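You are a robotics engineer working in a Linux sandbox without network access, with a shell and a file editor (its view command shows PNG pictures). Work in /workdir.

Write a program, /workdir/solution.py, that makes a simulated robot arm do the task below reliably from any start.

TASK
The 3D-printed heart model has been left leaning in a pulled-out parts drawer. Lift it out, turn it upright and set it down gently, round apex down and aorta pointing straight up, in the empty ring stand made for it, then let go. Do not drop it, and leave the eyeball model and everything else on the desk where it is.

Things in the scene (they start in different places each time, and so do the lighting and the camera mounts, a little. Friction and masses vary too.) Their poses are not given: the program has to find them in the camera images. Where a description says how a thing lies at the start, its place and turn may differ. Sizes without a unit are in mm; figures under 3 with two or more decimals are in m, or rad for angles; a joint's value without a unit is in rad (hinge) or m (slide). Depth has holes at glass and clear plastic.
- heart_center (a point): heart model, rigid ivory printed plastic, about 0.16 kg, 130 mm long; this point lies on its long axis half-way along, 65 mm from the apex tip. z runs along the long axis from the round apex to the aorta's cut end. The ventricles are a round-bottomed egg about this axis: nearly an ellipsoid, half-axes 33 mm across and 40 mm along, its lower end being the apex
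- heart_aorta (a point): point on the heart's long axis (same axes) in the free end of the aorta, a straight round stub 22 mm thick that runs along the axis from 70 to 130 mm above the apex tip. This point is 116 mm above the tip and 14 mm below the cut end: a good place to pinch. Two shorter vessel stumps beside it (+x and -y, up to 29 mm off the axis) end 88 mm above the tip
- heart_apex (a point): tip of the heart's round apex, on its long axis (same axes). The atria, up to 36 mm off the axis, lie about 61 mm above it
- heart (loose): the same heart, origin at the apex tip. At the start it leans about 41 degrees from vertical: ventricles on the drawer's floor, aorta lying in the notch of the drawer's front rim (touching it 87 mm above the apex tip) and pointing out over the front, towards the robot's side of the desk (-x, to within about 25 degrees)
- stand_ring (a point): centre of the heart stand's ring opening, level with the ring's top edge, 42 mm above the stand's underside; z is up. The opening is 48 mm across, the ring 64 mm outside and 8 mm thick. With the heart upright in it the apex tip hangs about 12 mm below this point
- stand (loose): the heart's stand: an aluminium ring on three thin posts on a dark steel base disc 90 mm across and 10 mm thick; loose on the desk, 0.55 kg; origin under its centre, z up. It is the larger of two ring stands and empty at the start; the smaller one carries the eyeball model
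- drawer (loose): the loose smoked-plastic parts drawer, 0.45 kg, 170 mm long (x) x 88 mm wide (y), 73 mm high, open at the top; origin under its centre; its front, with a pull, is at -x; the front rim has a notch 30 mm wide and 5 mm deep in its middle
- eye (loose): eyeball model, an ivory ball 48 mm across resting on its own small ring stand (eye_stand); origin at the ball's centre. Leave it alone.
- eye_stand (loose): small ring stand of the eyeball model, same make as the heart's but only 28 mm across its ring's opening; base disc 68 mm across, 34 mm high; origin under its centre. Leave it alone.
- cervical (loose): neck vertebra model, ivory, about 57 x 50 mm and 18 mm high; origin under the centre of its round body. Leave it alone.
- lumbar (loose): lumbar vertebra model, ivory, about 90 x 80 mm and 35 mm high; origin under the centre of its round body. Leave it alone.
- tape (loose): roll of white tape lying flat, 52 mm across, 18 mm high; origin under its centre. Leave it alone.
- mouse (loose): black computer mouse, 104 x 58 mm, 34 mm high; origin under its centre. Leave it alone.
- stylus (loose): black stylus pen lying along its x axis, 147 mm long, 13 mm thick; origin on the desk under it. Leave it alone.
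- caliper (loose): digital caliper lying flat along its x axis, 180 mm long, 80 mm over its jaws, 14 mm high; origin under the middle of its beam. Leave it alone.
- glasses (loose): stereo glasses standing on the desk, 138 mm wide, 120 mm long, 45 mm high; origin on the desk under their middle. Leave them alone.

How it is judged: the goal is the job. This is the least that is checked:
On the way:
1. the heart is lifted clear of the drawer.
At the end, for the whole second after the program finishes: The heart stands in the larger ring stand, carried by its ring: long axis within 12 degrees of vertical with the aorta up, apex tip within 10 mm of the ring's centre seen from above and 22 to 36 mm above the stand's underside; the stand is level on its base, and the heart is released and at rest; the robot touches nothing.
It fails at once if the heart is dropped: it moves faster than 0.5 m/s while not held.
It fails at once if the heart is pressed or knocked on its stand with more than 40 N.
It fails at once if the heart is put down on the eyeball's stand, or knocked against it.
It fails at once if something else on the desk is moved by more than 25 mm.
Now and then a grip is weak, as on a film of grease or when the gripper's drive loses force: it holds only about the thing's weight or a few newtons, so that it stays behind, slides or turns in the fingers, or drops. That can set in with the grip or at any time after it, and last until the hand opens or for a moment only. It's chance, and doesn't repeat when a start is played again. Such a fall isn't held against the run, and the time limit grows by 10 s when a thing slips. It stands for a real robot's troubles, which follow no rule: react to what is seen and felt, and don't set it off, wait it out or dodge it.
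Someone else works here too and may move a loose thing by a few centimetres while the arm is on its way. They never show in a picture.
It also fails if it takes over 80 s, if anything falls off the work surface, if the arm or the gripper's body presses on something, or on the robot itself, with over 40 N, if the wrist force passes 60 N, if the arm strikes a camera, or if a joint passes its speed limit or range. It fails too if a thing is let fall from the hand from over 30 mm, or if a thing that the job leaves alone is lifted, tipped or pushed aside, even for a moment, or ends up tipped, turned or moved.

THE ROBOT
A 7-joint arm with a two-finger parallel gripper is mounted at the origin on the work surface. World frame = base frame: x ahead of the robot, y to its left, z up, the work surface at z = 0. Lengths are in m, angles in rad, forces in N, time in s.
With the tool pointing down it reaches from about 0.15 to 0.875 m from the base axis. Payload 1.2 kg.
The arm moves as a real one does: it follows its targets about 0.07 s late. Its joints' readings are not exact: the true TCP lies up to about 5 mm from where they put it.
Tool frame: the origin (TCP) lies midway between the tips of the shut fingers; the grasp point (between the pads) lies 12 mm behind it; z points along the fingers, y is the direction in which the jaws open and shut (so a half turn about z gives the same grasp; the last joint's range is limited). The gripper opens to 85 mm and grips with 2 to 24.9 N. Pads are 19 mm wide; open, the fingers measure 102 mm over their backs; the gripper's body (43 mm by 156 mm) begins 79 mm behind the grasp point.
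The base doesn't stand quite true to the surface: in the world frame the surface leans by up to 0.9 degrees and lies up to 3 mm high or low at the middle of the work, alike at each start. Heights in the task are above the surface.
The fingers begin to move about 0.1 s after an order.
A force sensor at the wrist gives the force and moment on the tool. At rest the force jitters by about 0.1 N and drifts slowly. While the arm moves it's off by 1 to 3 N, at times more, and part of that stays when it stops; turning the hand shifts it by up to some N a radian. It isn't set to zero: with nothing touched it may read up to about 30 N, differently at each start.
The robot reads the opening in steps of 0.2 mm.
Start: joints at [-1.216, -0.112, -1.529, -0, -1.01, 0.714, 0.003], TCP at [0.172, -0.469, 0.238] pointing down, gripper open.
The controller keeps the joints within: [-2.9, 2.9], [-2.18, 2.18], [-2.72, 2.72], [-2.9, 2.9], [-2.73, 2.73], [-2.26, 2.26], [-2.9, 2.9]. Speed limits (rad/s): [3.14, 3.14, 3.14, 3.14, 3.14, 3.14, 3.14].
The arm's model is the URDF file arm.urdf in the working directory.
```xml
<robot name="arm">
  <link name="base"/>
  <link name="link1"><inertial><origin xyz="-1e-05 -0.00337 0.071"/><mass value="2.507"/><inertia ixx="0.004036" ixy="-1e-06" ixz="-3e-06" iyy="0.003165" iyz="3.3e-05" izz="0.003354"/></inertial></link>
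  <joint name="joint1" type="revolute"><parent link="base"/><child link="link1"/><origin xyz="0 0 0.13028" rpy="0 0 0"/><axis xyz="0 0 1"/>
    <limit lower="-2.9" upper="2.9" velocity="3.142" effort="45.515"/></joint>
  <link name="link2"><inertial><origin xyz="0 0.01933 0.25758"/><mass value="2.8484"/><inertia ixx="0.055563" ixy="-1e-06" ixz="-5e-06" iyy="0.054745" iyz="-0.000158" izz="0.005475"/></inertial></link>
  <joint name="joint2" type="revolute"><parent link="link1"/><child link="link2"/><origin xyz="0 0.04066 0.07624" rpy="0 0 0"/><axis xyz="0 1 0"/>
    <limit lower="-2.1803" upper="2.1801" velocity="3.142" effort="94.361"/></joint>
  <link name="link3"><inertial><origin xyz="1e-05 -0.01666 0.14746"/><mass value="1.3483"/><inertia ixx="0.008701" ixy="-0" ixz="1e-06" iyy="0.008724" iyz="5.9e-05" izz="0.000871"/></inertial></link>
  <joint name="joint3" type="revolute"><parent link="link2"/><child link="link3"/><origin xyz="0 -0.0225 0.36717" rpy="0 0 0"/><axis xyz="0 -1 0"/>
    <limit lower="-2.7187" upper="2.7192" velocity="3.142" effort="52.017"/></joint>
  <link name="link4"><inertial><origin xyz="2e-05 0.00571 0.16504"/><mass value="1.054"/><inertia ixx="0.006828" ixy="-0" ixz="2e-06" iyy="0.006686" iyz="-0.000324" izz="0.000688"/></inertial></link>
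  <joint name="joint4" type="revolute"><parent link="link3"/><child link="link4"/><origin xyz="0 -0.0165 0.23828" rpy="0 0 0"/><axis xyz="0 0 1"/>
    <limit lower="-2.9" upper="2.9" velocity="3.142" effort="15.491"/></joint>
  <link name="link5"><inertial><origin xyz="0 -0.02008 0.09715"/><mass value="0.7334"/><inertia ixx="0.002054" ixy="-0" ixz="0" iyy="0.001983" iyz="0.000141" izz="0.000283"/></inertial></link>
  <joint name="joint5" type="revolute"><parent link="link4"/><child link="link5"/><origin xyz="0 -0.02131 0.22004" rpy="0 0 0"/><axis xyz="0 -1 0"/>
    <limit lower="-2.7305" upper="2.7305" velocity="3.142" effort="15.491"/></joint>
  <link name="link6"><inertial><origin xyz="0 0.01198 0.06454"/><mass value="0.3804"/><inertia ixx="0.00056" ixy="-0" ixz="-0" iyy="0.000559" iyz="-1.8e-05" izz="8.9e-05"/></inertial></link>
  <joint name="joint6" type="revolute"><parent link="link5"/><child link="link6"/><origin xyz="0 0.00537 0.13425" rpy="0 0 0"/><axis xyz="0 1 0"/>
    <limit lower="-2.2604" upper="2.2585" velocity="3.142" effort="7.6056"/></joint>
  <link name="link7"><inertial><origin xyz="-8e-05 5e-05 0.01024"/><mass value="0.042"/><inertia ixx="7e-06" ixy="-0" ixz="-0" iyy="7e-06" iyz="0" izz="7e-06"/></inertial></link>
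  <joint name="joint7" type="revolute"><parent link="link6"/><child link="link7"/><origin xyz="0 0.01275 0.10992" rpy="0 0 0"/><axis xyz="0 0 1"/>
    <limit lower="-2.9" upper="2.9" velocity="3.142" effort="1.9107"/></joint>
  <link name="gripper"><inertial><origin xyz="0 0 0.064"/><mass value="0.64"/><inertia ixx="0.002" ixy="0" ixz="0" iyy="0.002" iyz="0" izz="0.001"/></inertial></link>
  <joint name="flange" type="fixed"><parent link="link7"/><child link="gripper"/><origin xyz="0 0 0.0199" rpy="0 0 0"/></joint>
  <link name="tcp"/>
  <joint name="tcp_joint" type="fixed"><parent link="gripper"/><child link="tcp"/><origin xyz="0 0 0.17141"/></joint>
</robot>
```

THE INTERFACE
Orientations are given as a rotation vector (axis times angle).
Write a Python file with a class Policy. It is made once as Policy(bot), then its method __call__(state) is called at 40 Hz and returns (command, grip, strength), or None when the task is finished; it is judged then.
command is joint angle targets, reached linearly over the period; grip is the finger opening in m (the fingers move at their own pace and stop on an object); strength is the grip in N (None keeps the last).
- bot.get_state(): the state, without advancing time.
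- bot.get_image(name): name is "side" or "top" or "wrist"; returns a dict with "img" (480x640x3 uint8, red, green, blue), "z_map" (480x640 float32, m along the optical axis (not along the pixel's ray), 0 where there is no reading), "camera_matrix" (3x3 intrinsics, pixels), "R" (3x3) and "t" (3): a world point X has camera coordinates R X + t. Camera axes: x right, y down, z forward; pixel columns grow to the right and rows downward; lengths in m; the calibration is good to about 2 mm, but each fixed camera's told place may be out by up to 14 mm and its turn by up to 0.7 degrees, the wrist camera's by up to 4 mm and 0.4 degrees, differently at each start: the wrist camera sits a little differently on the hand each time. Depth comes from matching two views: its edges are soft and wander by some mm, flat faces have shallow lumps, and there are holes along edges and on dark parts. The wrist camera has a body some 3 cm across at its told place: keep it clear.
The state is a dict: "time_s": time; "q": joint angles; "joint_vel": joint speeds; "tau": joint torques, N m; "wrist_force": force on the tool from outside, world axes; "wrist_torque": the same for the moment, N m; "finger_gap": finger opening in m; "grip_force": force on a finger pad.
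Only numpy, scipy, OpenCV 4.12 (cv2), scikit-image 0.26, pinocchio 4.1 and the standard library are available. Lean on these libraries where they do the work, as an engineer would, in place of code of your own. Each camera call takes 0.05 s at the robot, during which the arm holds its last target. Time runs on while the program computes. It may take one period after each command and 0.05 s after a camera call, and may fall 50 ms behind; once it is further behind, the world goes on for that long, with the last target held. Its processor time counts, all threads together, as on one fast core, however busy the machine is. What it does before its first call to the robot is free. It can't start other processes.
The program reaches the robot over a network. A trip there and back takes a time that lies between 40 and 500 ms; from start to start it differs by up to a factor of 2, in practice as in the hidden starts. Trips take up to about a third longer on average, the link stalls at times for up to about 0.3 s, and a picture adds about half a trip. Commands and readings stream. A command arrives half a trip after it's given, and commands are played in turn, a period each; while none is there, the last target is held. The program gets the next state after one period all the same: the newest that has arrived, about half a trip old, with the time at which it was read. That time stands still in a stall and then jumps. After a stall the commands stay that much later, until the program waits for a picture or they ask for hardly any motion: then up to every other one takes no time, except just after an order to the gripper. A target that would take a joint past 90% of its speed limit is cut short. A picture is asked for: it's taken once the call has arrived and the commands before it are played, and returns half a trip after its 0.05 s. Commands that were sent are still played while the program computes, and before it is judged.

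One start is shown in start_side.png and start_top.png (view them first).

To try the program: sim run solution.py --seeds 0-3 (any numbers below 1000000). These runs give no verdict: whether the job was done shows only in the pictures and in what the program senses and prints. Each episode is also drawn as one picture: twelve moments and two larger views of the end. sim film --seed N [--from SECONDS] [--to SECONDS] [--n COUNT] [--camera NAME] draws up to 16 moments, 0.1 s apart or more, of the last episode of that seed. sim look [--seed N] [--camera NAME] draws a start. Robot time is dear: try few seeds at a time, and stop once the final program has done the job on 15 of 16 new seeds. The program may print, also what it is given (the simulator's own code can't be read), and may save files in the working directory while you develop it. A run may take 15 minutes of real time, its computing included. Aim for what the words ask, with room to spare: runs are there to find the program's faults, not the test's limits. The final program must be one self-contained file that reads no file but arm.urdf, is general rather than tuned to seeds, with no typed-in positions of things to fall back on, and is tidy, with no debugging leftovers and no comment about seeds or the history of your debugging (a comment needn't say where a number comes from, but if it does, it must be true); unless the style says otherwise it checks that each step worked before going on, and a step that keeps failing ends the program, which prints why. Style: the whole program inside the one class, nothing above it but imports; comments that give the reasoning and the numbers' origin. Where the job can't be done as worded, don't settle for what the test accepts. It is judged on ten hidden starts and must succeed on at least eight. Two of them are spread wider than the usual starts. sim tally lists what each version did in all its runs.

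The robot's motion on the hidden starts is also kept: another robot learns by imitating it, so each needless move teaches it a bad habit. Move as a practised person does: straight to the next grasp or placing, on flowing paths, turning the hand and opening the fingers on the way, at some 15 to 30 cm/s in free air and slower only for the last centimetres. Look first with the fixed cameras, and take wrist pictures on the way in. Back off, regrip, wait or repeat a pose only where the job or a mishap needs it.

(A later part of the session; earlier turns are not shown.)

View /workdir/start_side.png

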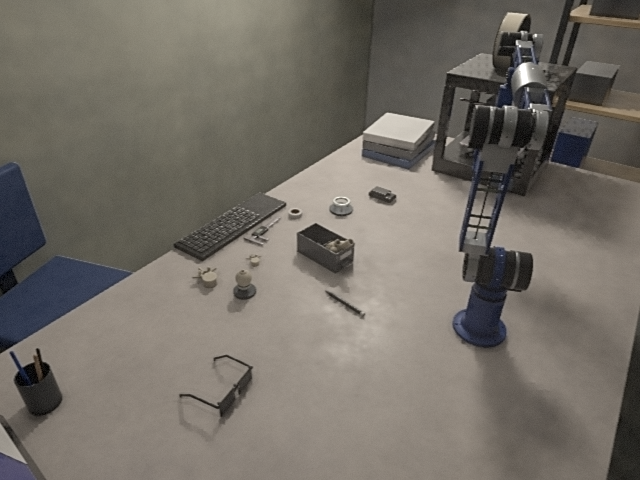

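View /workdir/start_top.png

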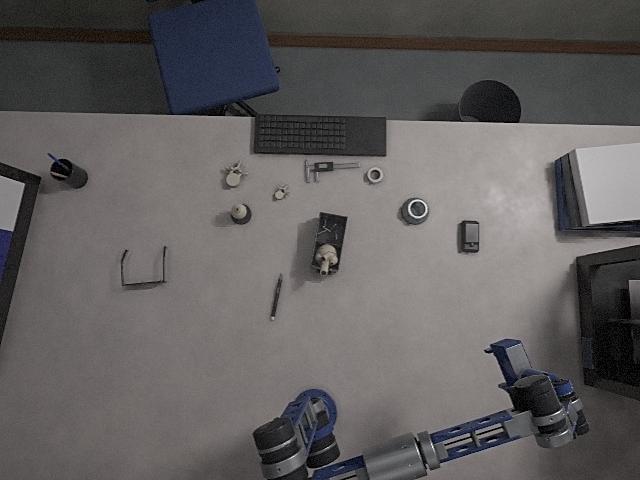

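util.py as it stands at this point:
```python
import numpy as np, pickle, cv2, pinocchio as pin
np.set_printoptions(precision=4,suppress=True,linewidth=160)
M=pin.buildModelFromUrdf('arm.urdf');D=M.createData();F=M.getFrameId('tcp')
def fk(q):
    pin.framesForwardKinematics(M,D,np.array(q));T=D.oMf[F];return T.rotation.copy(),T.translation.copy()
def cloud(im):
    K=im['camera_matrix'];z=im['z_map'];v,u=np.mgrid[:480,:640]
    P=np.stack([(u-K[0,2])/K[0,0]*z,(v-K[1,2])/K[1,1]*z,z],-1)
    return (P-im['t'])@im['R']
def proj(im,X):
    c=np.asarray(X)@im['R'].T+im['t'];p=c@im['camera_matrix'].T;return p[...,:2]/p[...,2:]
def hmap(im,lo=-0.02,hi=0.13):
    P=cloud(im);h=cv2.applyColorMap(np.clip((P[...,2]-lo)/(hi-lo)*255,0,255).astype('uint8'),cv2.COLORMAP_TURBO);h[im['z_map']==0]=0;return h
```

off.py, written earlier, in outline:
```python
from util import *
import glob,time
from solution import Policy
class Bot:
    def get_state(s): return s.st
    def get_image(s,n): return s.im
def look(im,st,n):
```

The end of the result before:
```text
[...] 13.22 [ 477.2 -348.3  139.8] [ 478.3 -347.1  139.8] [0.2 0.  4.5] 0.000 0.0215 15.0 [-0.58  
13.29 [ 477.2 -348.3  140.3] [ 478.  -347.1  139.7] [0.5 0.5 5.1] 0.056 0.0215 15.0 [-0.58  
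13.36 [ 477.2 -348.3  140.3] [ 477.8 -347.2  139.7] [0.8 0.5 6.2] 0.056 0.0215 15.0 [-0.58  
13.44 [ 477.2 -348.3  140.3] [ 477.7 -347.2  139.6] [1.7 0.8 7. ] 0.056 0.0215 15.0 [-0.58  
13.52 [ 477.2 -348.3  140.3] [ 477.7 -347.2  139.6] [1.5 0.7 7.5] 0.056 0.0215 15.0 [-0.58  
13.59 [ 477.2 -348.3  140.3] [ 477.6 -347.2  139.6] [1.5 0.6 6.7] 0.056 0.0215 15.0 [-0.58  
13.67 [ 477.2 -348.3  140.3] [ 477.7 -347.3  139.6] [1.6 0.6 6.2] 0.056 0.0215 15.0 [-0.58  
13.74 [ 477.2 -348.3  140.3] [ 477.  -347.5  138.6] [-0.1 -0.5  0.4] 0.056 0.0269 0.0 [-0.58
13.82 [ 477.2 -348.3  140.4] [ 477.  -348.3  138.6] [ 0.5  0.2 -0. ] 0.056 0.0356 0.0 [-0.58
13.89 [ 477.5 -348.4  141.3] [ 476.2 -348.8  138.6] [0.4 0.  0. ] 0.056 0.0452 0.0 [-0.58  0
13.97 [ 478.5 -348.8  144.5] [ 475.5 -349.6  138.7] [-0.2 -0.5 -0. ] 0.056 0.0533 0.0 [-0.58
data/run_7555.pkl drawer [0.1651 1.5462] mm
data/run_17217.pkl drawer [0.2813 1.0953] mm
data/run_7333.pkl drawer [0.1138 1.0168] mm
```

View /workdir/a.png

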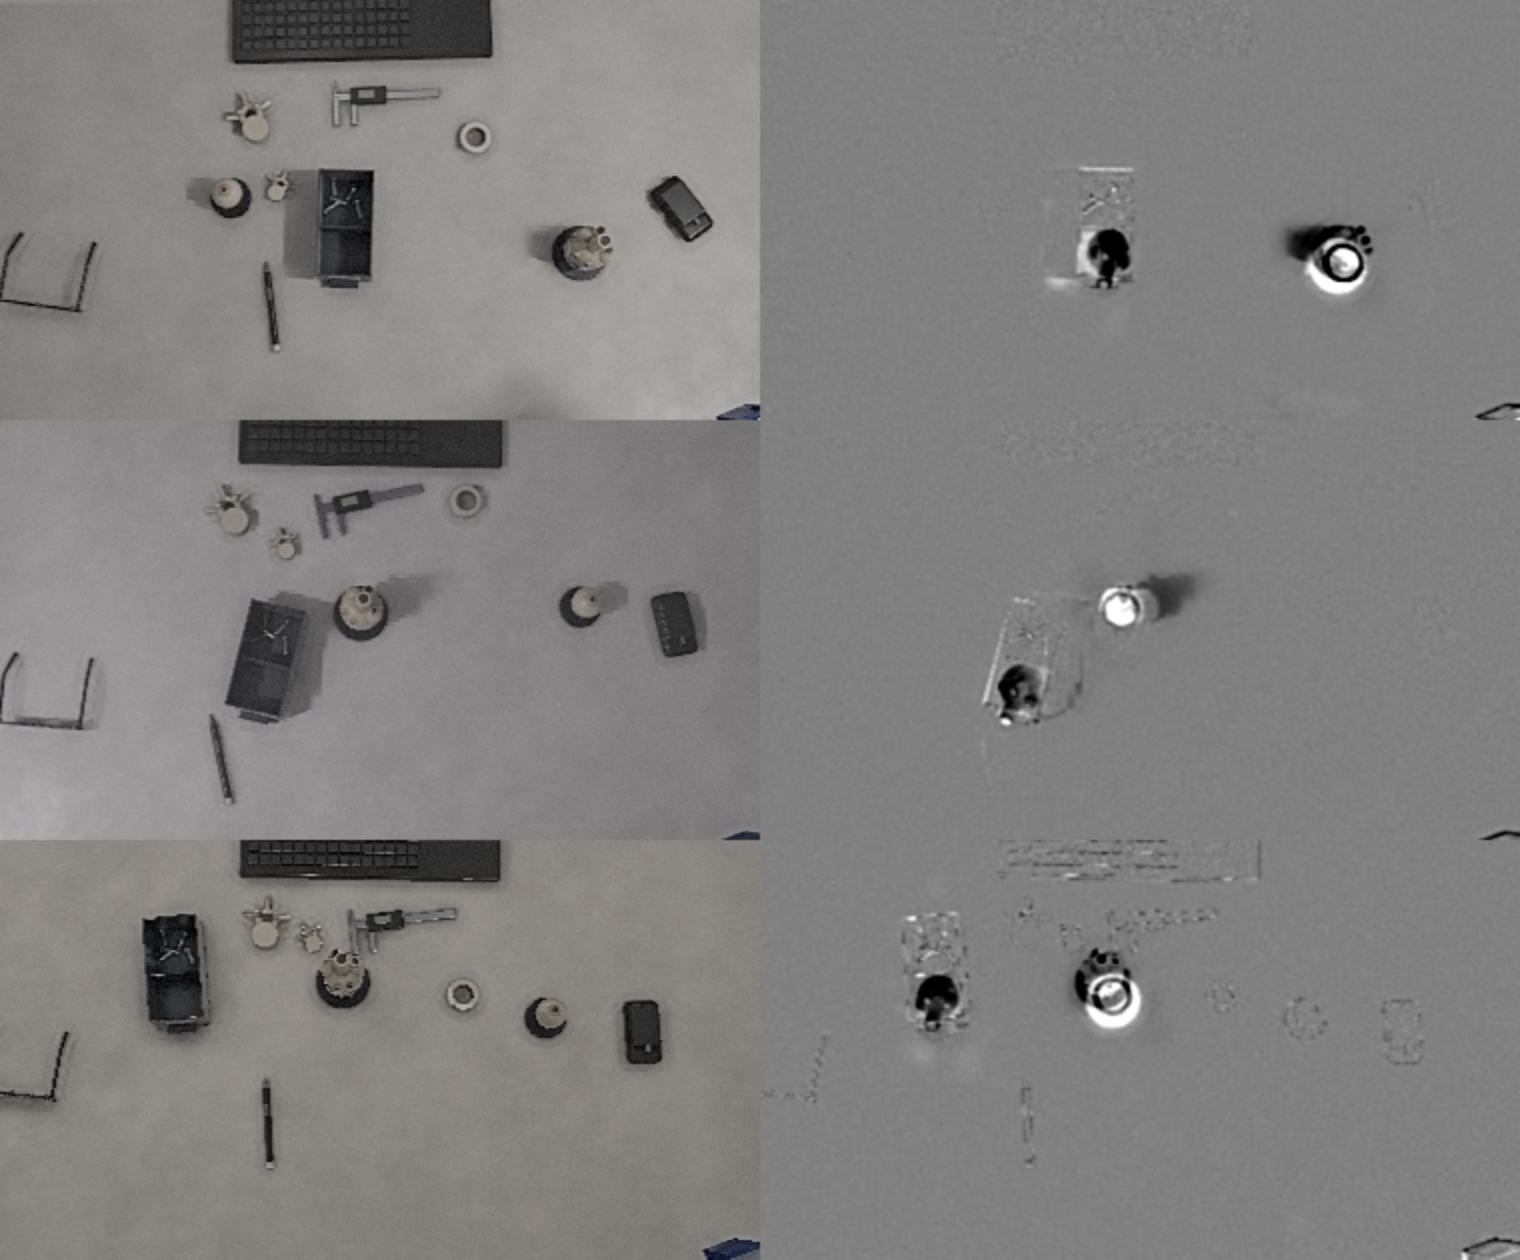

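```bash
cd /workdir; python - <<'E'
from util import *
import glob
for f in sorted(glob.glob('data/run_*')):
    ims,log=pickle.load(open(f,'rb'))
    o=[(round(l[0]['time_s'],2),round(l[0]['grip_force'],1),l[0]['finger_gap'].__round__(4)) for l in log if l[2]==0 and l[0]['finger_gap']<.0221 and l[0]['grip_force']<13]
    print(f,len(o),o[:8])
E
sim run solution.py --seeds 200-207
```

```text
data/run_10284.pkl 2 [(5.97, 11.6, 0.0217), (16.27, 11.9, 0.0217)]
data/run_15501.pkl 0 []
data/run_17217.pkl 0 []
data/run_1950.pkl 0 []
data/run_278.pkl 68 [(6.58, 8.1, 0.0217), (6.6, 6.8, 0.0217), (6.62, 6.4, 0.0217), (6.65, 6.3, 0.0219), (6.67, 6.2, 0.0219), (6.7, 6.2, 0.0219), (6.72, 6.2, 0.0219), (6.75, 6.2, 0.0219)]
data/run_2987.pkl 109 [(7.92, 2.0, 0.0219), (7.94, 2.0, 0.0219), (7.97, 2.0, 0.0219), (7.99, 2.0, 0.0219), (8.01, 2.0, 0.0219), (8.03, 2.0, 0.0219), (8.06, 2.0, 0.0219), (8.07, 2.0, 0.0219)]
data/run_2997.pkl 1 [(6.38, 11.8, 0.0217)]
data/run_3339.pkl 0 []
data/run_3683.pkl 1 [(5.56, 12.4, 0.0217)]
data/run_4435.pkl 1 [(15.66, 11.8, 0.0217)]
data/run_513.pkl 0 []
data/run_5423.pkl 0 []
data/run_6216.pkl 0 []
data/run_6843.pkl 56 [(5.96, 1.9, 0.0219), (5.97, 2.0, 0.0219), (6.0, 2.0, 0.0219), (6.03, 2.0, 0.0219), (6.05, 2.0, 0.0219), (6.08, 2.0, 0.0219), (6.1, 2.0, 0.0219), (6.12, 2.0, 0.0219)]
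data/run_6854.pkl 0 []
data/run_6860.pkl 0 []
data/run_7333.pkl 1 [(6.53, 12.9, 0.0217)]
data/run_7555.pkl 2 [(9.58, 10.4, 0.0217), (9.6, 9.4, 0.0217)]
data/run_8499.pkl 12 [(7.2, 0.0, 0.0217), (7.22, 0.0, 0.019), (7.25, 0.0, 0.016), (7.26, 0.0, 0.0149), (7.28, 0.0, 0.0118), (7.33, 0.0, 0.0066), (7.35, 0.0, 0.0039), (7.38, 0.0, 0.0023)]
seed 200: ran (14.2 s, 0.07 s of it while the program computed)
  peaks (forces smoothed over 0.04 s; joint_speed as a share of its limit): {'wrist_N': 6.9, 'joint_speed': 0.31}
  printed:
    Done: the heart stands in its ring, 0.7 degrees from upright.
seed 201: ran (13.12 s, 0.06 s of it while the program computed)
  peaks (forces smoothed over 0.04 s; joint_speed as a share of its limit): {'wrist_N': 7.1, 'joint_speed': 0.49}
  printed:
    Done: the heart stands in its ring, 0.9 degrees from upright.
seed 202: ran (13.09 s, 0.06 s of it while the program computed)
  peaks (forces smoothed over 0.04 s; joint_speed as a share of its limit): {'wrist_N': 5.5, 'joint_speed': 0.44}
  printed:
    Done: the heart stands in its ring, 0.7 degrees from upright.
seed 203: ran (13.9 s, 0.06 s of it while the program computed)
  peaks (forces smoothed over 0.04 s; joint_speed as a share of its limit): {'wrist_N': 6.56, 'joint_speed': 0.38}; upsets: ['stand was moved 23 mm at 8.0 s']
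  printed:
    Done: the heart stands in its ring, 0.3 degrees from upright.
seed 204: ran (14.13 s, 0.07 s of it while the program computed)
  peaks (forces smoothed over 0.04 s; joint_speed as a share of its limit): {'wrist_N': 7.12, 'joint_speed': 0.29}
  printed:
    Done: the heart stands in its ring, 0.7 degrees from upright.
seed 205: ran (16.0 s, 0.06 s of it while the program computed)
  peaks (forces smoothed over 0.04 s; joint_speed as a share of its limit): {'wrist_N': 6.54, 'joint_speed': 0.29}; upsets: ['stand was moved 21 mm at 9.9 s']
  printed:
    Done: the heart stands in its ring, 0.6 degrees from upright.
seed 206: ran (13.64 s, 0.06 s of it while the program computed)
  peaks (forces smoothed over 0.04 s; joint_speed as a share of its limit): {'wrist_N': 5.67, 'joint_speed': 0.3}; upsets: ['stand was moved 22 mm at 8.2 s']
  printed:
    Done: the heart stands in its ring, 0.2 degrees from upright.
seed 207: ran (14.78 s, 0.06 s of it while the program computed)
  peaks (forces smoothed over 0.04 s; joint_speed as a share of its limit): {'wrist_N': 7.44, 'joint_speed': 0.38}; upsets: ['stand was moved 16 mm at 7.9 s']
  printed:
    Done: the heart stands in its ring, 2.2 degrees from upright.
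seed 200 drawn, picture: /workdir/pics/film_67_200.png
seed 201 drawn, picture: /workdir/pics/film_67_201.png
seed 202 drawn, picture: /workdir/pics/film_67_202.png
seed 203 drawn, picture: /workdir/pics/film_67_203.png
seed 204 drawn, picture: /workdir/pics/film_67_204.png
seed 205 drawn, picture: /workdir/pics/film_67_205.png
seed 206 drawn, picture: /workdir/pics/film_67_206.png
seed 207 drawn, picture: /workdir/pics/film_67_207.png
8 run
```

```bash
cd /workdir; sim run solution.py --seeds 208-215
```

```text
seed 208: ran (12.87 s, 0.05 s of it while the program computed)
  peaks (forces smoothed over 0.04 s; joint_speed as a share of its limit): {'wrist_N': 6.57, 'joint_speed': 0.32}
  printed:
    Done: the heart stands in its ring, 0.4 degrees from upright.
seed 209: ran (13.03 s, 0.05 s of it while the program computed)
  peaks (forces smoothed over 0.04 s; joint_speed as a share of its limit): {'wrist_N': 7.17, 'joint_speed': 0.27}
  printed:
    Done: the heart stands in its ring, 1.2 degrees from upright.
seed 210: ran (16.27 s, 0.05 s of it while the program computed)
  peaks (forces smoothed over 0.04 s; joint_speed as a share of its limit): {'wrist_N': 8.54, 'joint_speed': 0.31}; upsets: ['stand was moved 23 mm at 7.6 s']
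  printed:
    The heart met something 4 mm early; lining up again.
    Done: the heart stands in its ring, 1.3 degrees from upright.
seed 211: ran (14.06 s, 0.05 s of it while the program computed)
  peaks (forces smoothed over 0.04 s; joint_speed as a share of its limit): {'wrist_N': 7.19, 'joint_speed': 0.41}; upsets: ['stand was moved 22 mm at 8.2 s']
  printed:
    Done: the heart stands in its ring, 0.2 degrees from upright.
seed 212: ran (12.77 s, 0.06 s of it while the program computed)
  peaks (forces smoothed over 0.04 s; joint_speed as a share of its limit): {'wrist_N': 7.03, 'joint_speed': 0.4}
  printed:
    Done: the heart stands in its ring, 0.7 degrees from upright.
seed 213: ran (16.78 s, 0.06 s of it while the program computed)
  peaks (forces smoothed over 0.04 s; joint_speed as a share of its limit): {'wrist_N': 6.62, 'joint_speed': 0.33}
  printed:
    Done: the heart stands in its ring, 0.4 degrees from upright.
seed 214: ran (13.94 s, 0.06 s of it while the program computed)
  peaks (forces smoothed over 0.04 s; joint_speed as a share of its limit): {'wrist_N': 6.36, 'joint_speed': 0.5}; upsets: ['stand was moved 24 mm at 7.5 s']
  printed:
    Done: the heart stands in its ring, 0.6 degrees from upright.
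seed 215: ran (13.88 s, 0.07 s of it while the program computed)
  peaks (forces smoothed over 0.04 s; joint_speed as a share of its limit): {'wrist_N': 6.95, 'joint_speed': 0.27}; upsets: ['stand was moved 25 mm at 7.8 s']
  printed:
    Done: the heart stands in its ring, 1.2 degrees from upright.
seed 208 drawn, picture: /workdir/pics/film_75_208.png
seed 209 drawn, picture: /workdir/pics/film_75_209.png
seed 210 drawn, picture: /workdir/pics/film_75_210.png
seed 211 drawn, picture: /workdir/pics/film_75_211.png
seed 212 drawn, picture: /workdir/pics/film_75_212.png
seed 213 drawn, picture: /workdir/pics/film_75_213.png
seed 214 drawn, picture: /workdir/pics/film_75_214.png
seed 215 drawn, picture: /workdir/pics/film_75_215.png
8 run
```

```bash
cd /workdir; python - <<'E'
import cv2,glob,numpy as np
T=[]
for s in range(200,216):
    im=cv2.imread(glob.glob(f'pics/film_*_{s}.png')[0]);t=cv2.resize(np.hstack([im[675:,130:470],im[675+60:675+330,680:1130][np.linspace(0,269,450).astype(int)][:,:]*0+cv2.resize(im[675+60:675+360,750:1050],(450,450))]),None,fx=.62,fy=.62,interpolation=cv2.INTER_AREA);cv2.putText(t,str(s),(5,20),0,.6,(0,255,255),2);T.append(t)
cv2.imwrite('a.png',np.vstack([np.hstack(T[i:i+4]) for i in range(0,16,4)]))
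E
sim film --seed 210 --from 8 --to 13 --n 16 --camera wrist; sim tally solution.py; awk 'length>120' solution.py; grep -n "seed\|pickle\|open(" solution.py
```

View /workdir/a.png

```text
picture: /workdir/pics/part_0_210.png
version 1, grab.py: 6 runs, on seeds 0-5; peak wrist force 0 N, highest fall 0 mm, largest shift of a thing to be left alone 0 mm
version 2, grab2.py: 3 runs, on seeds 0,3,5; peak wrist force 10 N, highest fall 0 mm, largest shift of a thing to be left alone 0 mm
version 3, dev.py: 3 runs, on seeds 0-2; peak wrist force 6 N, highest fall 0 mm, largest shift of a thing to be left alone 3 mm
version 4, dev.py: 6 runs, on seeds 1,3-7; peak wrist force 7 N, highest fall 0 mm, largest shift of a thing to be left alone 6 mm
version 5, dev.py: 2 runs, on seeds 8-9; peak wrist force 8 N, highest fall 0 mm, largest shift of a thing to be left alone 19 mm
version 6, dev.py: 2 runs, on seeds 10-11; peak wrist force 7 N, highest fall 3 mm, largest shift of a thing to be left alone 7 mm
version 7, grab3.py: 30 runs, on seeds 100-129; peak wrist force 0 N, highest fall 0 mm, largest shift of a thing to be left alone 0 mm
version 8, dev.py: 2 runs, on seeds 12-13; peak wrist force 15 N, highest fall 0 mm, largest shift of a thing to be left alone 3 mm
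version 9, dev.py: 1 runs, on seeds 14; peak wrist force 7 N, highest fall 0 mm, largest shift of a thing to be left alone 3 mm
version 10, dev.py: 1 runs, on seeds 15; peak wrist force 4 N, highest fall 0 mm, largest shift of a thing to be left alone 2 mm
version 11, dev.py: 3 runs, on seeds 16-18; peak wrist force 10 N, highest fall 0 mm, largest shift of a thing to be left alone 4 mm
version 12, solution.py as it stands: 16 runs, on seeds 200-215; peak wrist force 8 N, highest fall 0 mm, largest shift of a thing to be left alone 6 mm
```

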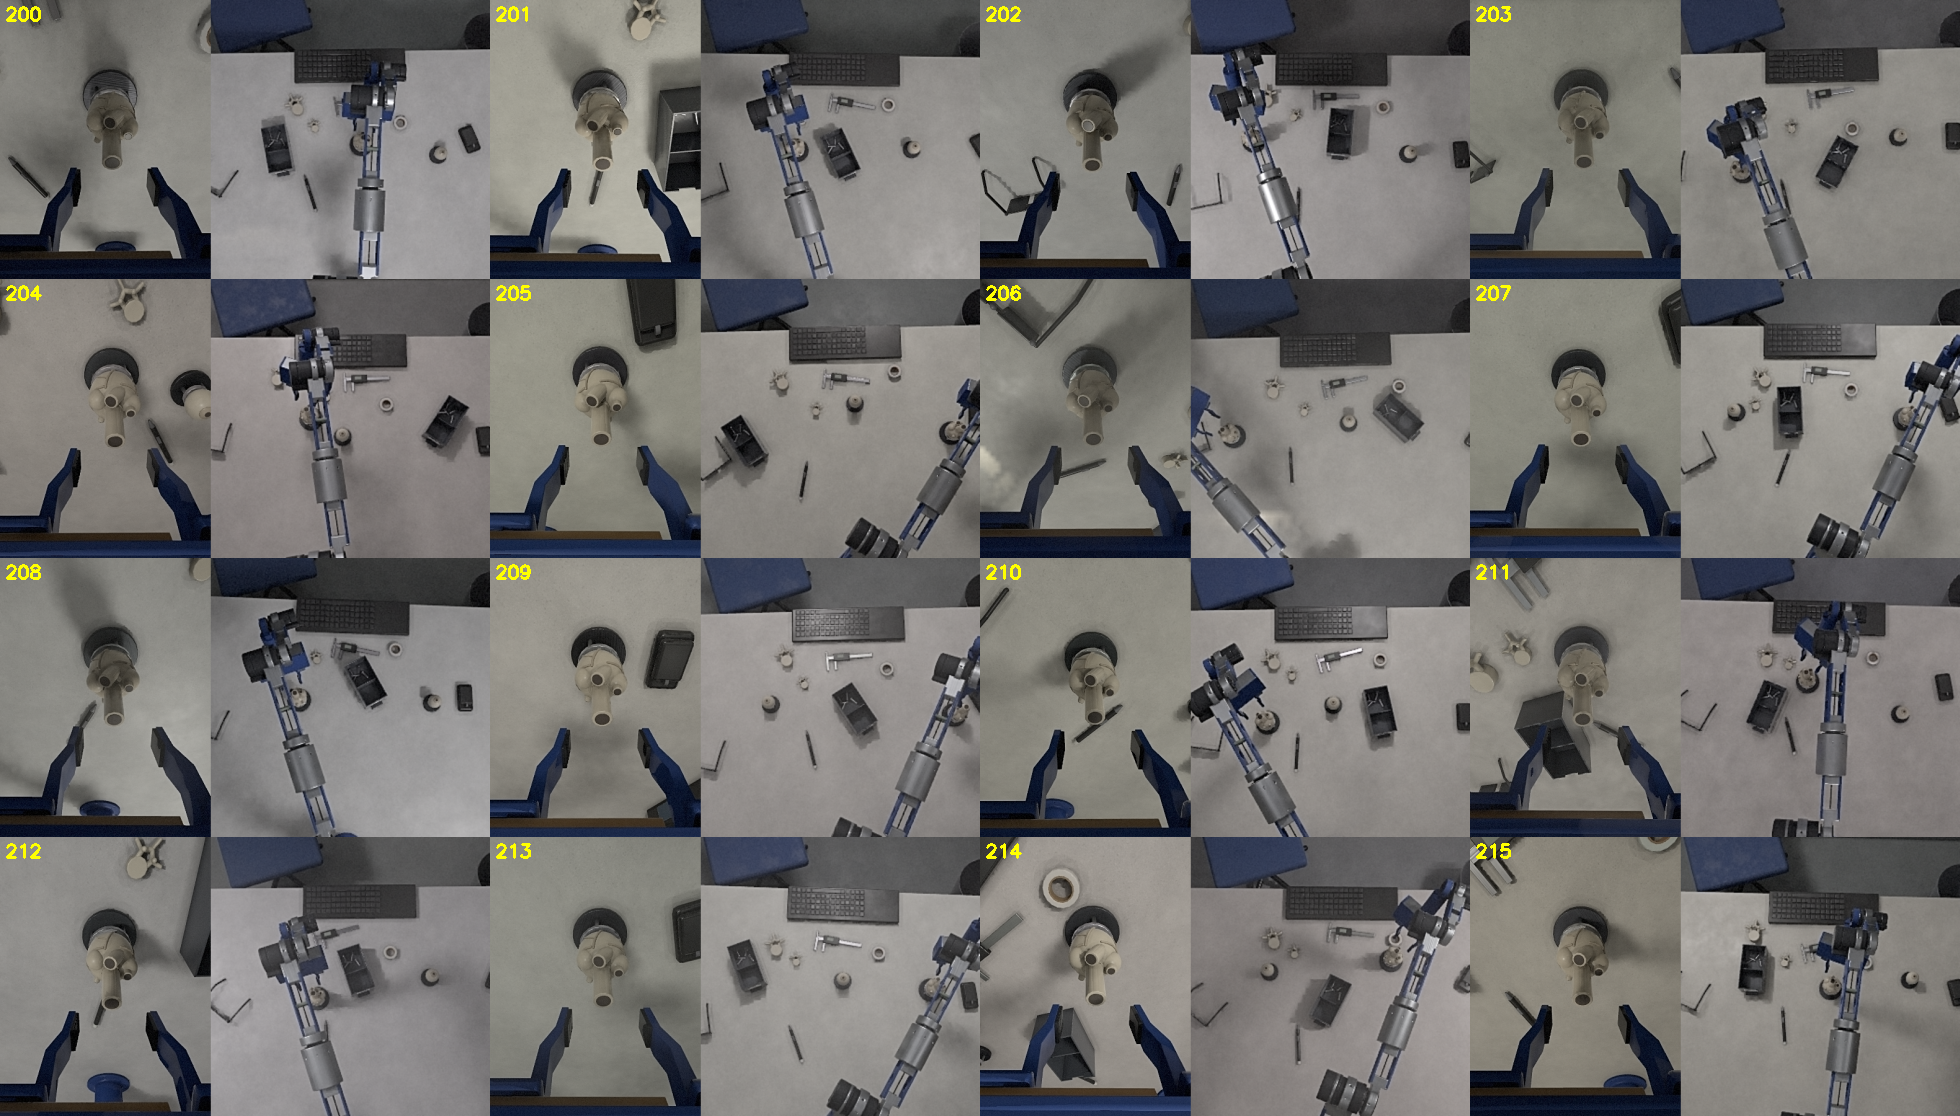

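```bash
cd /workdir; cat > v12.py <<'E'
from off import *
names={6860:'s0 v3',1950:'s1 v4',513:'s2 v3',6216:'s3 v4',15501:'s4 v4',2997:'s5 v4',6854:'s6 v4',3683:'s7 v4',5423:'s12',3339:'s13',2987:'s15',7555:'s16',17217:'s17',7333:'s18'}
for k,n in names.items():
    ims,log=pickle.load(open(f'data/run_{k}.pkl','rb'));v=look(ims[1],ims[1]['st'],'wrist');H=p.find_heart(v,p.attitudes([p.LEAN],12,1))
    f=H[:3,2]*[1,1,0];f/=np.linalg.norm(f);B=np.array([f,np.cross([0,0,1],f),[0,0,1]])
    i0=next(i for i,l in enumerate(log) if l[0]['grip_force']>14);T0=p.fk(log[i0][0]['q']);egg=p.apply(np.linalg.inv(T0)@H,p.EGG)
    g=B@(p.apply(T0,np.array([0,0,-.012]))-p.apply(H,np.array([0,0,.114])))*1e3
    D=np.array([B@(p.apply(p.fk(l[0]['q']),egg)-p.apply(T0,egg)) for l in log[i0:i0+90]])*1e3
    Fo=np.array([B@(l[0]['wrist_force']-log[i0-12][0]['wrist_force']) for l in log[i0:i0+90]])
    ix=[np.argmax(D[:,2]>z) for z in (1,4,10,20,35,50,65,80)]
    print(n,'grasp err',g.round(1),'fwd',D[ix,0].round(1),'side',D[ix,1].round(1),'Ff',Fo[ix,0].round(0))
E
python v12.py; sim film --seed 8 --from 6.4 --to 8 --n 12 --camera wrist
```

View /workdir/pics/part_0_210.png

```text
s0 v3 grasp err [-0.1  0.5 -0. ] fwd [1.5 3.5 3.6 2.8 3.  3.  2.  0.4] side [ 1.3  2.1  1.5 -0.  -0.5 -0.8 -0.8 -0.1] Ff [-2. -1. -1.  1. -1. -2.  1.  0.]
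s1 v4 grasp err [-0.2  0.4  0.1] fwd [4.  5.2 3.6 2.5 1.9 1.7 1.6 0.6] side [ 0.5  0.6  0.3  0.1 -0.1 -0.3 -0.8 -2.7] Ff [-1.  0.  0.  1.  0. -1.  3.  2.]
s2 v3 grasp err [-0.2  0.5  0. ] fwd [4.1 6.  4.9 3.4 2.8 2.6 3.2 5.3] side [ 0.1  0.4  0.2  0.  -0.  -0.3 -0.6 -2.4] Ff [-1. -1. -0. -1. -1. -0. -1. -2.]
s3 v4 grasp err [-0.7 -1.   0.1] fwd [5.2 5.6 4.1 2.9 2.3 2.  2.  2.6] side [-1.6 -1.7 -0.6  0.1  0.3  0.6  1.5  2.7] Ff [ 0.  0.  1.  0. -1. -1. -0.  2.]
s4 v4 grasp err [-0.1  0.3  0. ] fwd [ 4.3  5.3  4.   2.3  1.8  1.5  1.1 -0.7] side [-2.4 -3.1 -2.3 -1.3 -0.7 -0.8 -0.6 -3.4] Ff [-0.  0.  1.  1.  0. -1.  1.  3.]
s5 v4 grasp err [ 0.2 -0.5  0.3] fwd [ 1.5  2.5  1.2  0.6  0.2 -0.1 -0.2 -0.8] side [2.7 5.1 4.1 3.2 2.7 2.3 1.8 2.7] Ff [ 1.  2. -0. -0. -0.  1.  0. -0.]
s6 v4 grasp err [ 0.2 -0.6  0.2] fwd [3.7 4.4 3.3 1.7 1.2 0.7 0.7 0.3] side [2.6 3.2 3.1 2.6 2.4 2.1 1.4 5.5] Ff [-0.  1.  0.  0. -1. -1.  1. -1.]
s7 v4 grasp err [-0.1  0.2  0.2] fwd [3.7 4.9 3.8 3.  2.5 2.3 1.8 1. ] side [ 2.1  2.2  0.9 -0.1 -1.1 -1.9 -2.2 -0.1] Ff [ 1. -0. -1.  0. -2. -0. -1. -1.]
s12 grasp err [ 0.1 -0.3  0. ] fwd [ 3.3  4.2  3.6  2.4  2.   1.6  0.8 -0.5] side [ 2.7  3.   2.2  0.8 -0.  -0.4  0.   1.9] Ff [ 1. -0.  0. -0. -1. -0.  0. -2.]
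s13 grasp err [-0.2 -0.6  0.3] fwd [4.1 5.1 3.9 2.6 2.  2.9 3.1 1. ] side [-0.3 -0.7 -0.3  0.2  0.3  0.5  1.2  3.2] Ff [-0.  1.  2. -0.  1. -0.  1. -0.]
s15 grasp err [-0.1 -0.4  0. ] fwd [3.4 5.  3.9 2.6 1.9 1.6 1.9 3.2] side [-0.4 -1.  -0.5 -0.1  0.   0.1  1.1  3.2] Ff [-1. -0. -0.  1. -0. -1. -0. -0.]
s16 grasp err [-0.3  0.5  0.2] fwd [3.3 4.7 3.4 2.5 1.9 1.6 1.5 0.3] side [ 0.4  0.4 -0.3 -0.4 -0.5 -0.7 -0.7  2.5] Ff [-1.  0.  1. -0.  0. -1. -2.  1.]
s17 grasp err [-0.1 -0.3 -0. ] fwd [ 1.4  3.   2.4  1.8  1.6  1.8  1.6 -2.2] side [2.4 4.2 2.6 1.2 0.5 0.1 0.3 1.4] Ff [-1.  0. -0. -0. -2. -0.  4.  3.]
s18 grasp err [ 0.4 -1.   0.1] fwd [2.8 3.3 2.2 0.9 0.4 0.4 0.8 0.9] side [4.  5.1 5.  4.5 3.9 2.8 1.4 3.3] Ff [ 0. -1. -1. -1. -0. -0. -2. -2.]
picture: /workdir/pics/part_1_8.png
```

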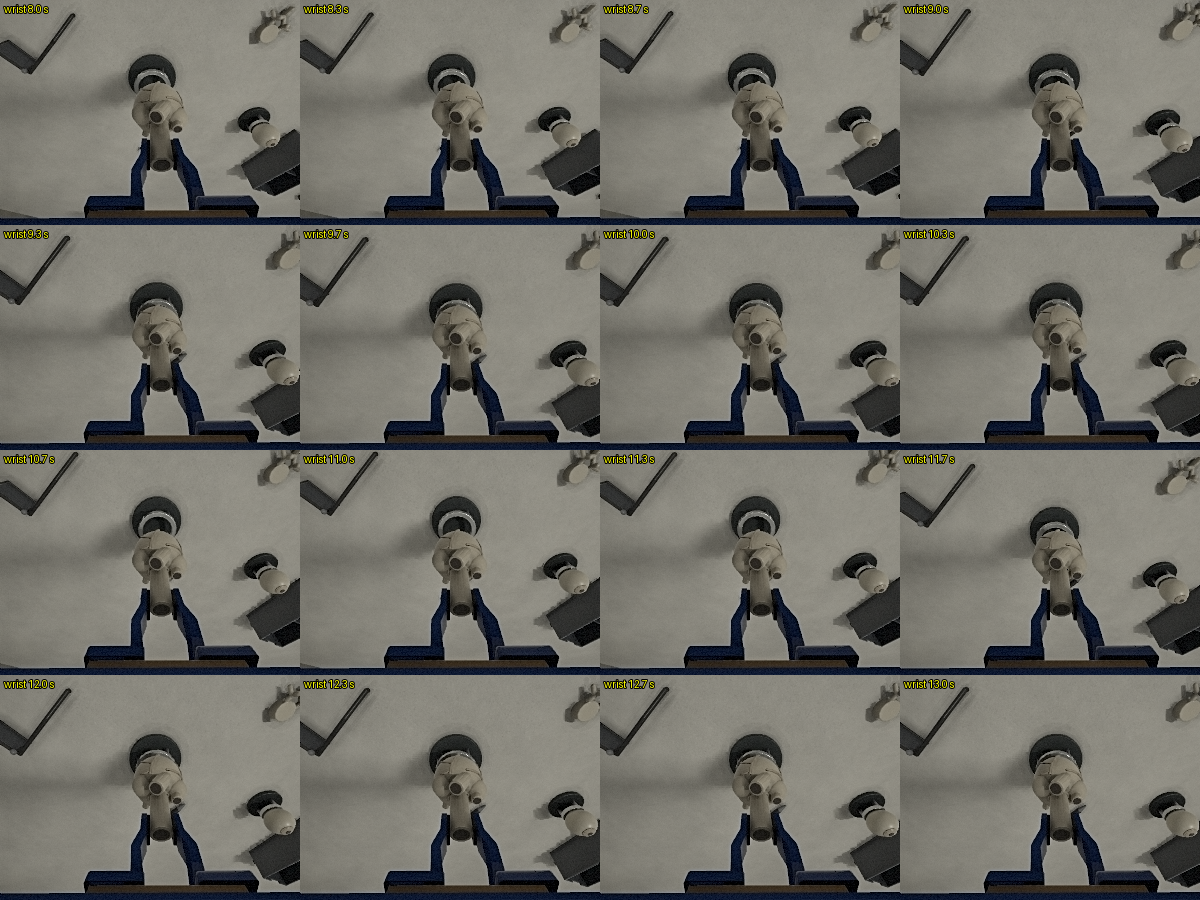

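```bash
cd /workdir; cat > v13.py <<'E'
from util import *
for k in (1950,6216,15501,2997,17217,7333):
    ims,log=pickle.load(open(f'data/run_{k}.pkl','rb'));a,b=ims[1]['k'],ims[2]['k']
    qc=np.array([l[1] for l in log[a:b]]);q=np.array([l[0]['q'] for l in log[a:b]]);t=np.array([l[0]['time_s'] for l in log[a:b]]);t=t-t[1]+.025;tc=np.arange(b-a)*.025
    i0=next(i for i,l in enumerate(log[a:b]) if l[0]['grip_force']>14);w=slice(i0+30,i0+55)
    ds=np.arange(0,.9,.002);d=ds[np.argmin([np.sum(np.std(np.array([np.interp(t[w]-d,tc,qc[:,j])-q[w,j] for j in range(7)]),axis=1)) for d in ds])]
    print(k,d)
    for i in range(i0+6,i0+50,3):
        c=np.array([np.interp(t[i]-d,tc,qc[:,j]) for j in range(7)]);print('  cmd',((c-qc[i0-1])*1e3).round(0)[:6],'err',((q[i]-c)*1e3).round(1)[:6],((fk(q[i])[1]-fk(c)[1])*1e3).round(1),round((fk(c)[1][2]-fk(qc[i0-1])[1][2])*1e3,1))
E
python v13.py | head -64
```

View /workdir/pics/part_1_8.png

```text
1950 0.364
  cmd [0. 0. 0. 0. 0. 0.] err [-0.5 -0.2  0.1 -0.   0.2 -0.1] [ 0.2 -0.3  0.2] 0.0
  cmd [0. 0. 0. 0. 0. 0.] err [-0.5 -0.2  0.1  0.   0.2 -0.1] [ 0.2 -0.3  0.2] 0.0
  cmd [0. 0. 0. 0. 0. 0.] err [-0.5 -0.2  0.   0.   0.2 -0.1] [ 0.2 -0.3  0.2] 0.0
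  cmd [ 0. -0.  0.  0. -0.  0.] err [-0.6 -0.2  0.   0.   0.2 -0.1] [ 0.2 -0.3  0.2] 0.0
  cmd [ 0. -0.  0.  0. -0.  0.] err [-0.6  0.  -0.2 -0.   0.4 -0.2] [ 0.2 -0.3 -0. ] 0.2
  cmd [ 0. -1.  1.  0. -1.  1.] err [-0.6  0.7 -1.3 -0.1  1.2 -1.1] [ 0.1 -0.3 -0.9] 1.0
  cmd [ 0. -3.  4.  0. -4.  3.] err [-0.5  2.3 -3.6 -0.2  2.7 -2.7] [-0.2 -0.3 -2.9] 2.9
  cmd [ 0. -5.  8.  0. -8.  5.] err [-0.3  3.3 -4.9 -0.4  0.5 -0.6] [-2.3 -0.8 -4.9] 6.1
  cmd [  0.  -9.  14.   1. -14.  10.] err [-0.1  3.3 -5.5 -0.7 -2.6  1.7] [-4.3 -1.3 -6.2] 10.8
  cmd [  0. -13.  21.   1. -20.  14.] err [-0.1  2.9 -4.8 -0.6 -2.2  1.3] [-3.6 -1.1 -5.4] 15.7
  cmd [  0. -19.  32.   2. -30.  21.] err [ 0.   2.  -3.  -0.4 -1.4  0.9] [-2.3 -0.7 -3.5] 23.7
  cmd [  0. -25.  44.   2. -41.  29.] err [ 0.   1.3 -1.8 -0.3 -1.6  1. ] [-1.8 -0.5 -2.4] 32.3
  cmd [  0. -33.  63.   3. -56.  40.] err [ 0.1  1.  -0.6 -0.1 -2.   1.2] [-1.4 -0.3 -1.5] 44.9
  cmd [ -0. -38.  92.   5. -78.  55.] err [ 0.5  1.3  0.9 -0.1 -2.8  1.7] [-1.3 -0.1 -1. ] 60.3
  cmd [   2.  -31.  137.    6. -108.   77.] err [-0.2 -1.3  0.8 -1.4 -2.8  1.9] [-1.  -0.9  0.6] 77.4
6216 0.424
  cmd [0. 0. 0. 0. 0. 0.] err [ 2.1 -0.1  0.1  0.2  0.2 -0.2] [0.2 1.1 0.2] 0.0
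  cmd [0. 0. 0. 0. 0. 0.] err [ 1.8 -0.1  0.1  0.5  0.1 -0.1] [0.2 1.1 0.2] 0.0
  cmd [0. 0. 0. 0. 0. 0.] err [ 1.4 -0.1  0.1  0.8  0.1 -0.1] [0.2 0.9 0.2] 0.0
  cmd [0. 0. 0. 0. 0. 0.] err [ 1.  -0.   0.1  0.9  0.2 -0.2] [0.3 0.7 0.2] 0.0
  cmd [-0. -0.  0. -0. -0.  0.] err [ 0.7  0.   0.1  1.   0.3 -0.3] [0.3 0.6 0.2] 0.0
  cmd [-0. -0.  0. -0. -0.  0.] err [ 0.4  0.3 -0.4  1.1  0.8 -0.6] [ 0.3  0.4 -0.2] 0.3
  cmd [-0. -1.  2. -0. -2.  1.] err [ 0.2  1.3 -2.   1.4  1.8 -1.9] [ 0.2  0.3 -1.3] 1.5
  cmd [-0. -3.  5. -1. -5.  3.] err [-0.1  2.5 -4.4  0.9  1.8 -2. ] [-1.   0.3 -3.5] 3.8
  cmd [-0. -5.  9. -2. -8.  6.] err [-0.3  2.9 -5.4  0.1 -1.1  0.5] [-3.3  0.7 -5.2] 6.4
  cmd [ -0. -10.  17.  -3. -15.  11.] err [-0.5  3.  -6.  -0.7 -3.5  2.1] [-4.9  0.8 -6.2] 11.8
  cmd [ -0. -14.  26.  -5. -23.  16.] err [-0.6  2.3 -4.5 -0.5 -2.   1.1] [-3.3  0.4 -4.6] 17.7
  cmd [ -1. -19.  37.  -7. -32.  23.] err [-0.6  1.5 -2.5 -0.4 -1.7  1. ] [-2.2  0.1 -2.8] 25.4
  cmd [ -1. -25.  51.  -9. -44.  31.] err [-0.5  1.  -1.3 -0.4 -2.1  1.3] [-1.8  0.1 -1.9] 34.6
  cmd [ -1. -33.  73. -11. -60.  43.] err [-0.3  0.7 -0.1 -0.5 -2.3  1.4] [-1.3  0.1 -1. ] 47.7
  cmd [  0. -38. 101. -17. -81.  57.] err [-0.9  0.4  0.6 -1.  -2.   1.3] [-1.  -0.5 -0.4] 63.5
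15501 0.306
  cmd [0. 0. 0. 0. 0. 0.] err [-0.8 -0.1  0.1  0.1  0.1 -0. ] [-0.1 -0.4  0.2] 0.0
  cmd [0. 0. 0. 0. 0. 0.] err [-0.8 -0.1  0.1  0.1  0.1 -0. ] [-0.1 -0.4  0.2] 0.0
  cmd [-0. -0.  0. -0. -0.  0.] err [-0.8 -0.1  0.1  0.1  0.1 -0. ] [-0.1 -0.4  0.2] 0.0
  cmd [-0. -0.  0. -0. -0.  0.] err [-0.8 -0.  -0.1  0.1  0.3 -0.2] [-0.1 -0.4  0. ] 0.1
  cmd [-0. -1.  1. -0. -1.  1.] err [-0.8  0.5 -0.9  0.3  1.  -0.8] [-0.1 -0.4 -0.6] 0.8
  cmd [-0. -2.  4. -1. -3.  2.] err [-0.9  2.2 -3.4  0.8  2.7 -2.7] [-0.3 -0.3 -2.6] 2.7
  cmd [-0. -5.  7. -1. -7.  5.] err [-0.8  3.1 -5.   0.8  0.8 -1. ] [-1.8  1.2 -4.6] 5.3
  cmd [ -0.  -8.  12.  -2. -12.   8.] err [-0.3  3.4 -6.2  0.1 -2.8  1.8] [-3.7  3.2 -6.5] 9.3
  cmd [ -0. -13.  20.  -4. -19.  14.] err [-0.1  3.1 -5.8 -0.1 -2.8  1.6] [-3.5  3.  -6.1] 15.0
  cmd [ -0. -18.  30.  -5. -28.  20.] err [-0.2  2.2 -3.8 -0.1 -1.5  0.8] [-2.2  1.7 -4. ] 21.8
  cmd [ -1. -25.  43.  -7. -39.  28.] err [-0.7  1.4 -2.1 -0.1 -1.7  1.1] [-1.7  1.  -2.6] 31.0
  cmd [ -1. -33.  62. -10. -55.  39.] err [-0.8  0.9 -1.  -0.4 -1.9  1.1] [-1.5  0.6 -1.7] 43.3
  cmd [ -1. -40.  87. -13. -74.  52.] err [-0.4  0.9  0.2 -0.6 -2.2  1.3] [-1.1  0.5 -1. ] 58.5
  cmd [  2. -41. 114. -19. -93.  66.] err [-0.1  0.7  0.5 -1.6 -1.6  1. ] [-0.9  0.1 -0.6] 71.6
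  cmd [  21.  -35.  164.  -35. -124.   88.] err [-0.4 -2.4  0.6 -2.  -0.4  0.4] [-0.5 -0.8  1.5] 91.7
2997 0.404
  cmd [0. 0. 0. 0. 0. 0.] err [ 0.6 -0.1  0.2  0.2  0.3 -0.1] [-0.2  0.5  0.2] 0.0
  cmd [0. 0. 0. 0. 0. 0.] err [ 0.5 -0.1  0.2  0.3  0.3 -0.1] [-0.1  0.4  0.2] 0.0
  cmd [0. 0. 0. 0. 0. 0.] err [ 0.4 -0.1  0.2  0.3  0.3 -0. ] [-0.1  0.4  0.2] 0.0
  cmd [0. 0. 0. 0. 0. 0.] err [ 0.4 -0.1  0.2  0.3  0.2 -0. ] [-0.1  0.4  0.2] 0.0
  cmd [ 0. -0.  0.  0. -0.  0.] err [ 0.3 -0.1  0.1  0.3  0.3 -0. ] [-0.1  0.3  0.1] 0.1
  cmd [ 0. -0.  1.  0. -1.  0.] err [ 0.2  0.3 -0.5  0.2  0.8 -0.4] [-0.1  0.3 -0.3] 0.5
  cmd [ 0. -2.  3.  1. -2.  2.] err [ 0.2  1.6 -2.5 -0.3  1.9 -1.9] [-0.2  0.1 -1.9] 2.0
  cmd [ 0. -4.  6.  1. -6.  4.] err [-0.1  2.8 -5.4 -0.4  1.4 -6.3] [-0.4 -0.3 -4. ] 4.6
  cmd [  0.  -7.  11.   2. -10.   7.] err [-0.1  3.1 -5.8 -0.1 -0.2  0.9] [-1.9 -2.9 -5.1] 7.9
  cmd [  1. -11.  19.   4. -17.  12.] err [-1.   2.7 -5.4 -0.5 -1.7  1.8] [-1.8 -3.8 -4.9] 13.2
  cmd [  1. -16.  28.   6. -24.  17.] err [-1.4  1.9 -3.7 -0.4 -1.   1.2] [-0.9 -2.8 -3.4] 19.5
  cmd [  1. -22.  40.   8. -35.  24.] err [-1.4  1.3 -2.4 -0.2 -1.1  1.1] [-0.5 -2.2 -2.3] 27.9
  cmd [  2. -29.  57.  11. -48.  34.] err [-1.5  0.9 -1.5 -0.  -1.2  0.9] [-0.3 -1.8 -1.6] 39.2
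  cmd [  2. -37.  80.  14. -66.  46.] err [-1.7  0.7 -0.8  0.1 -1.   0.9] [-0.  -1.5 -1. ] 53.5
  cmd [  1. -43. 109.  19. -86.  61.] err [-1.1 -0.  -0.9  0.5  0.   0.3] [-0.  -0.7 -0.6] 69.9
```

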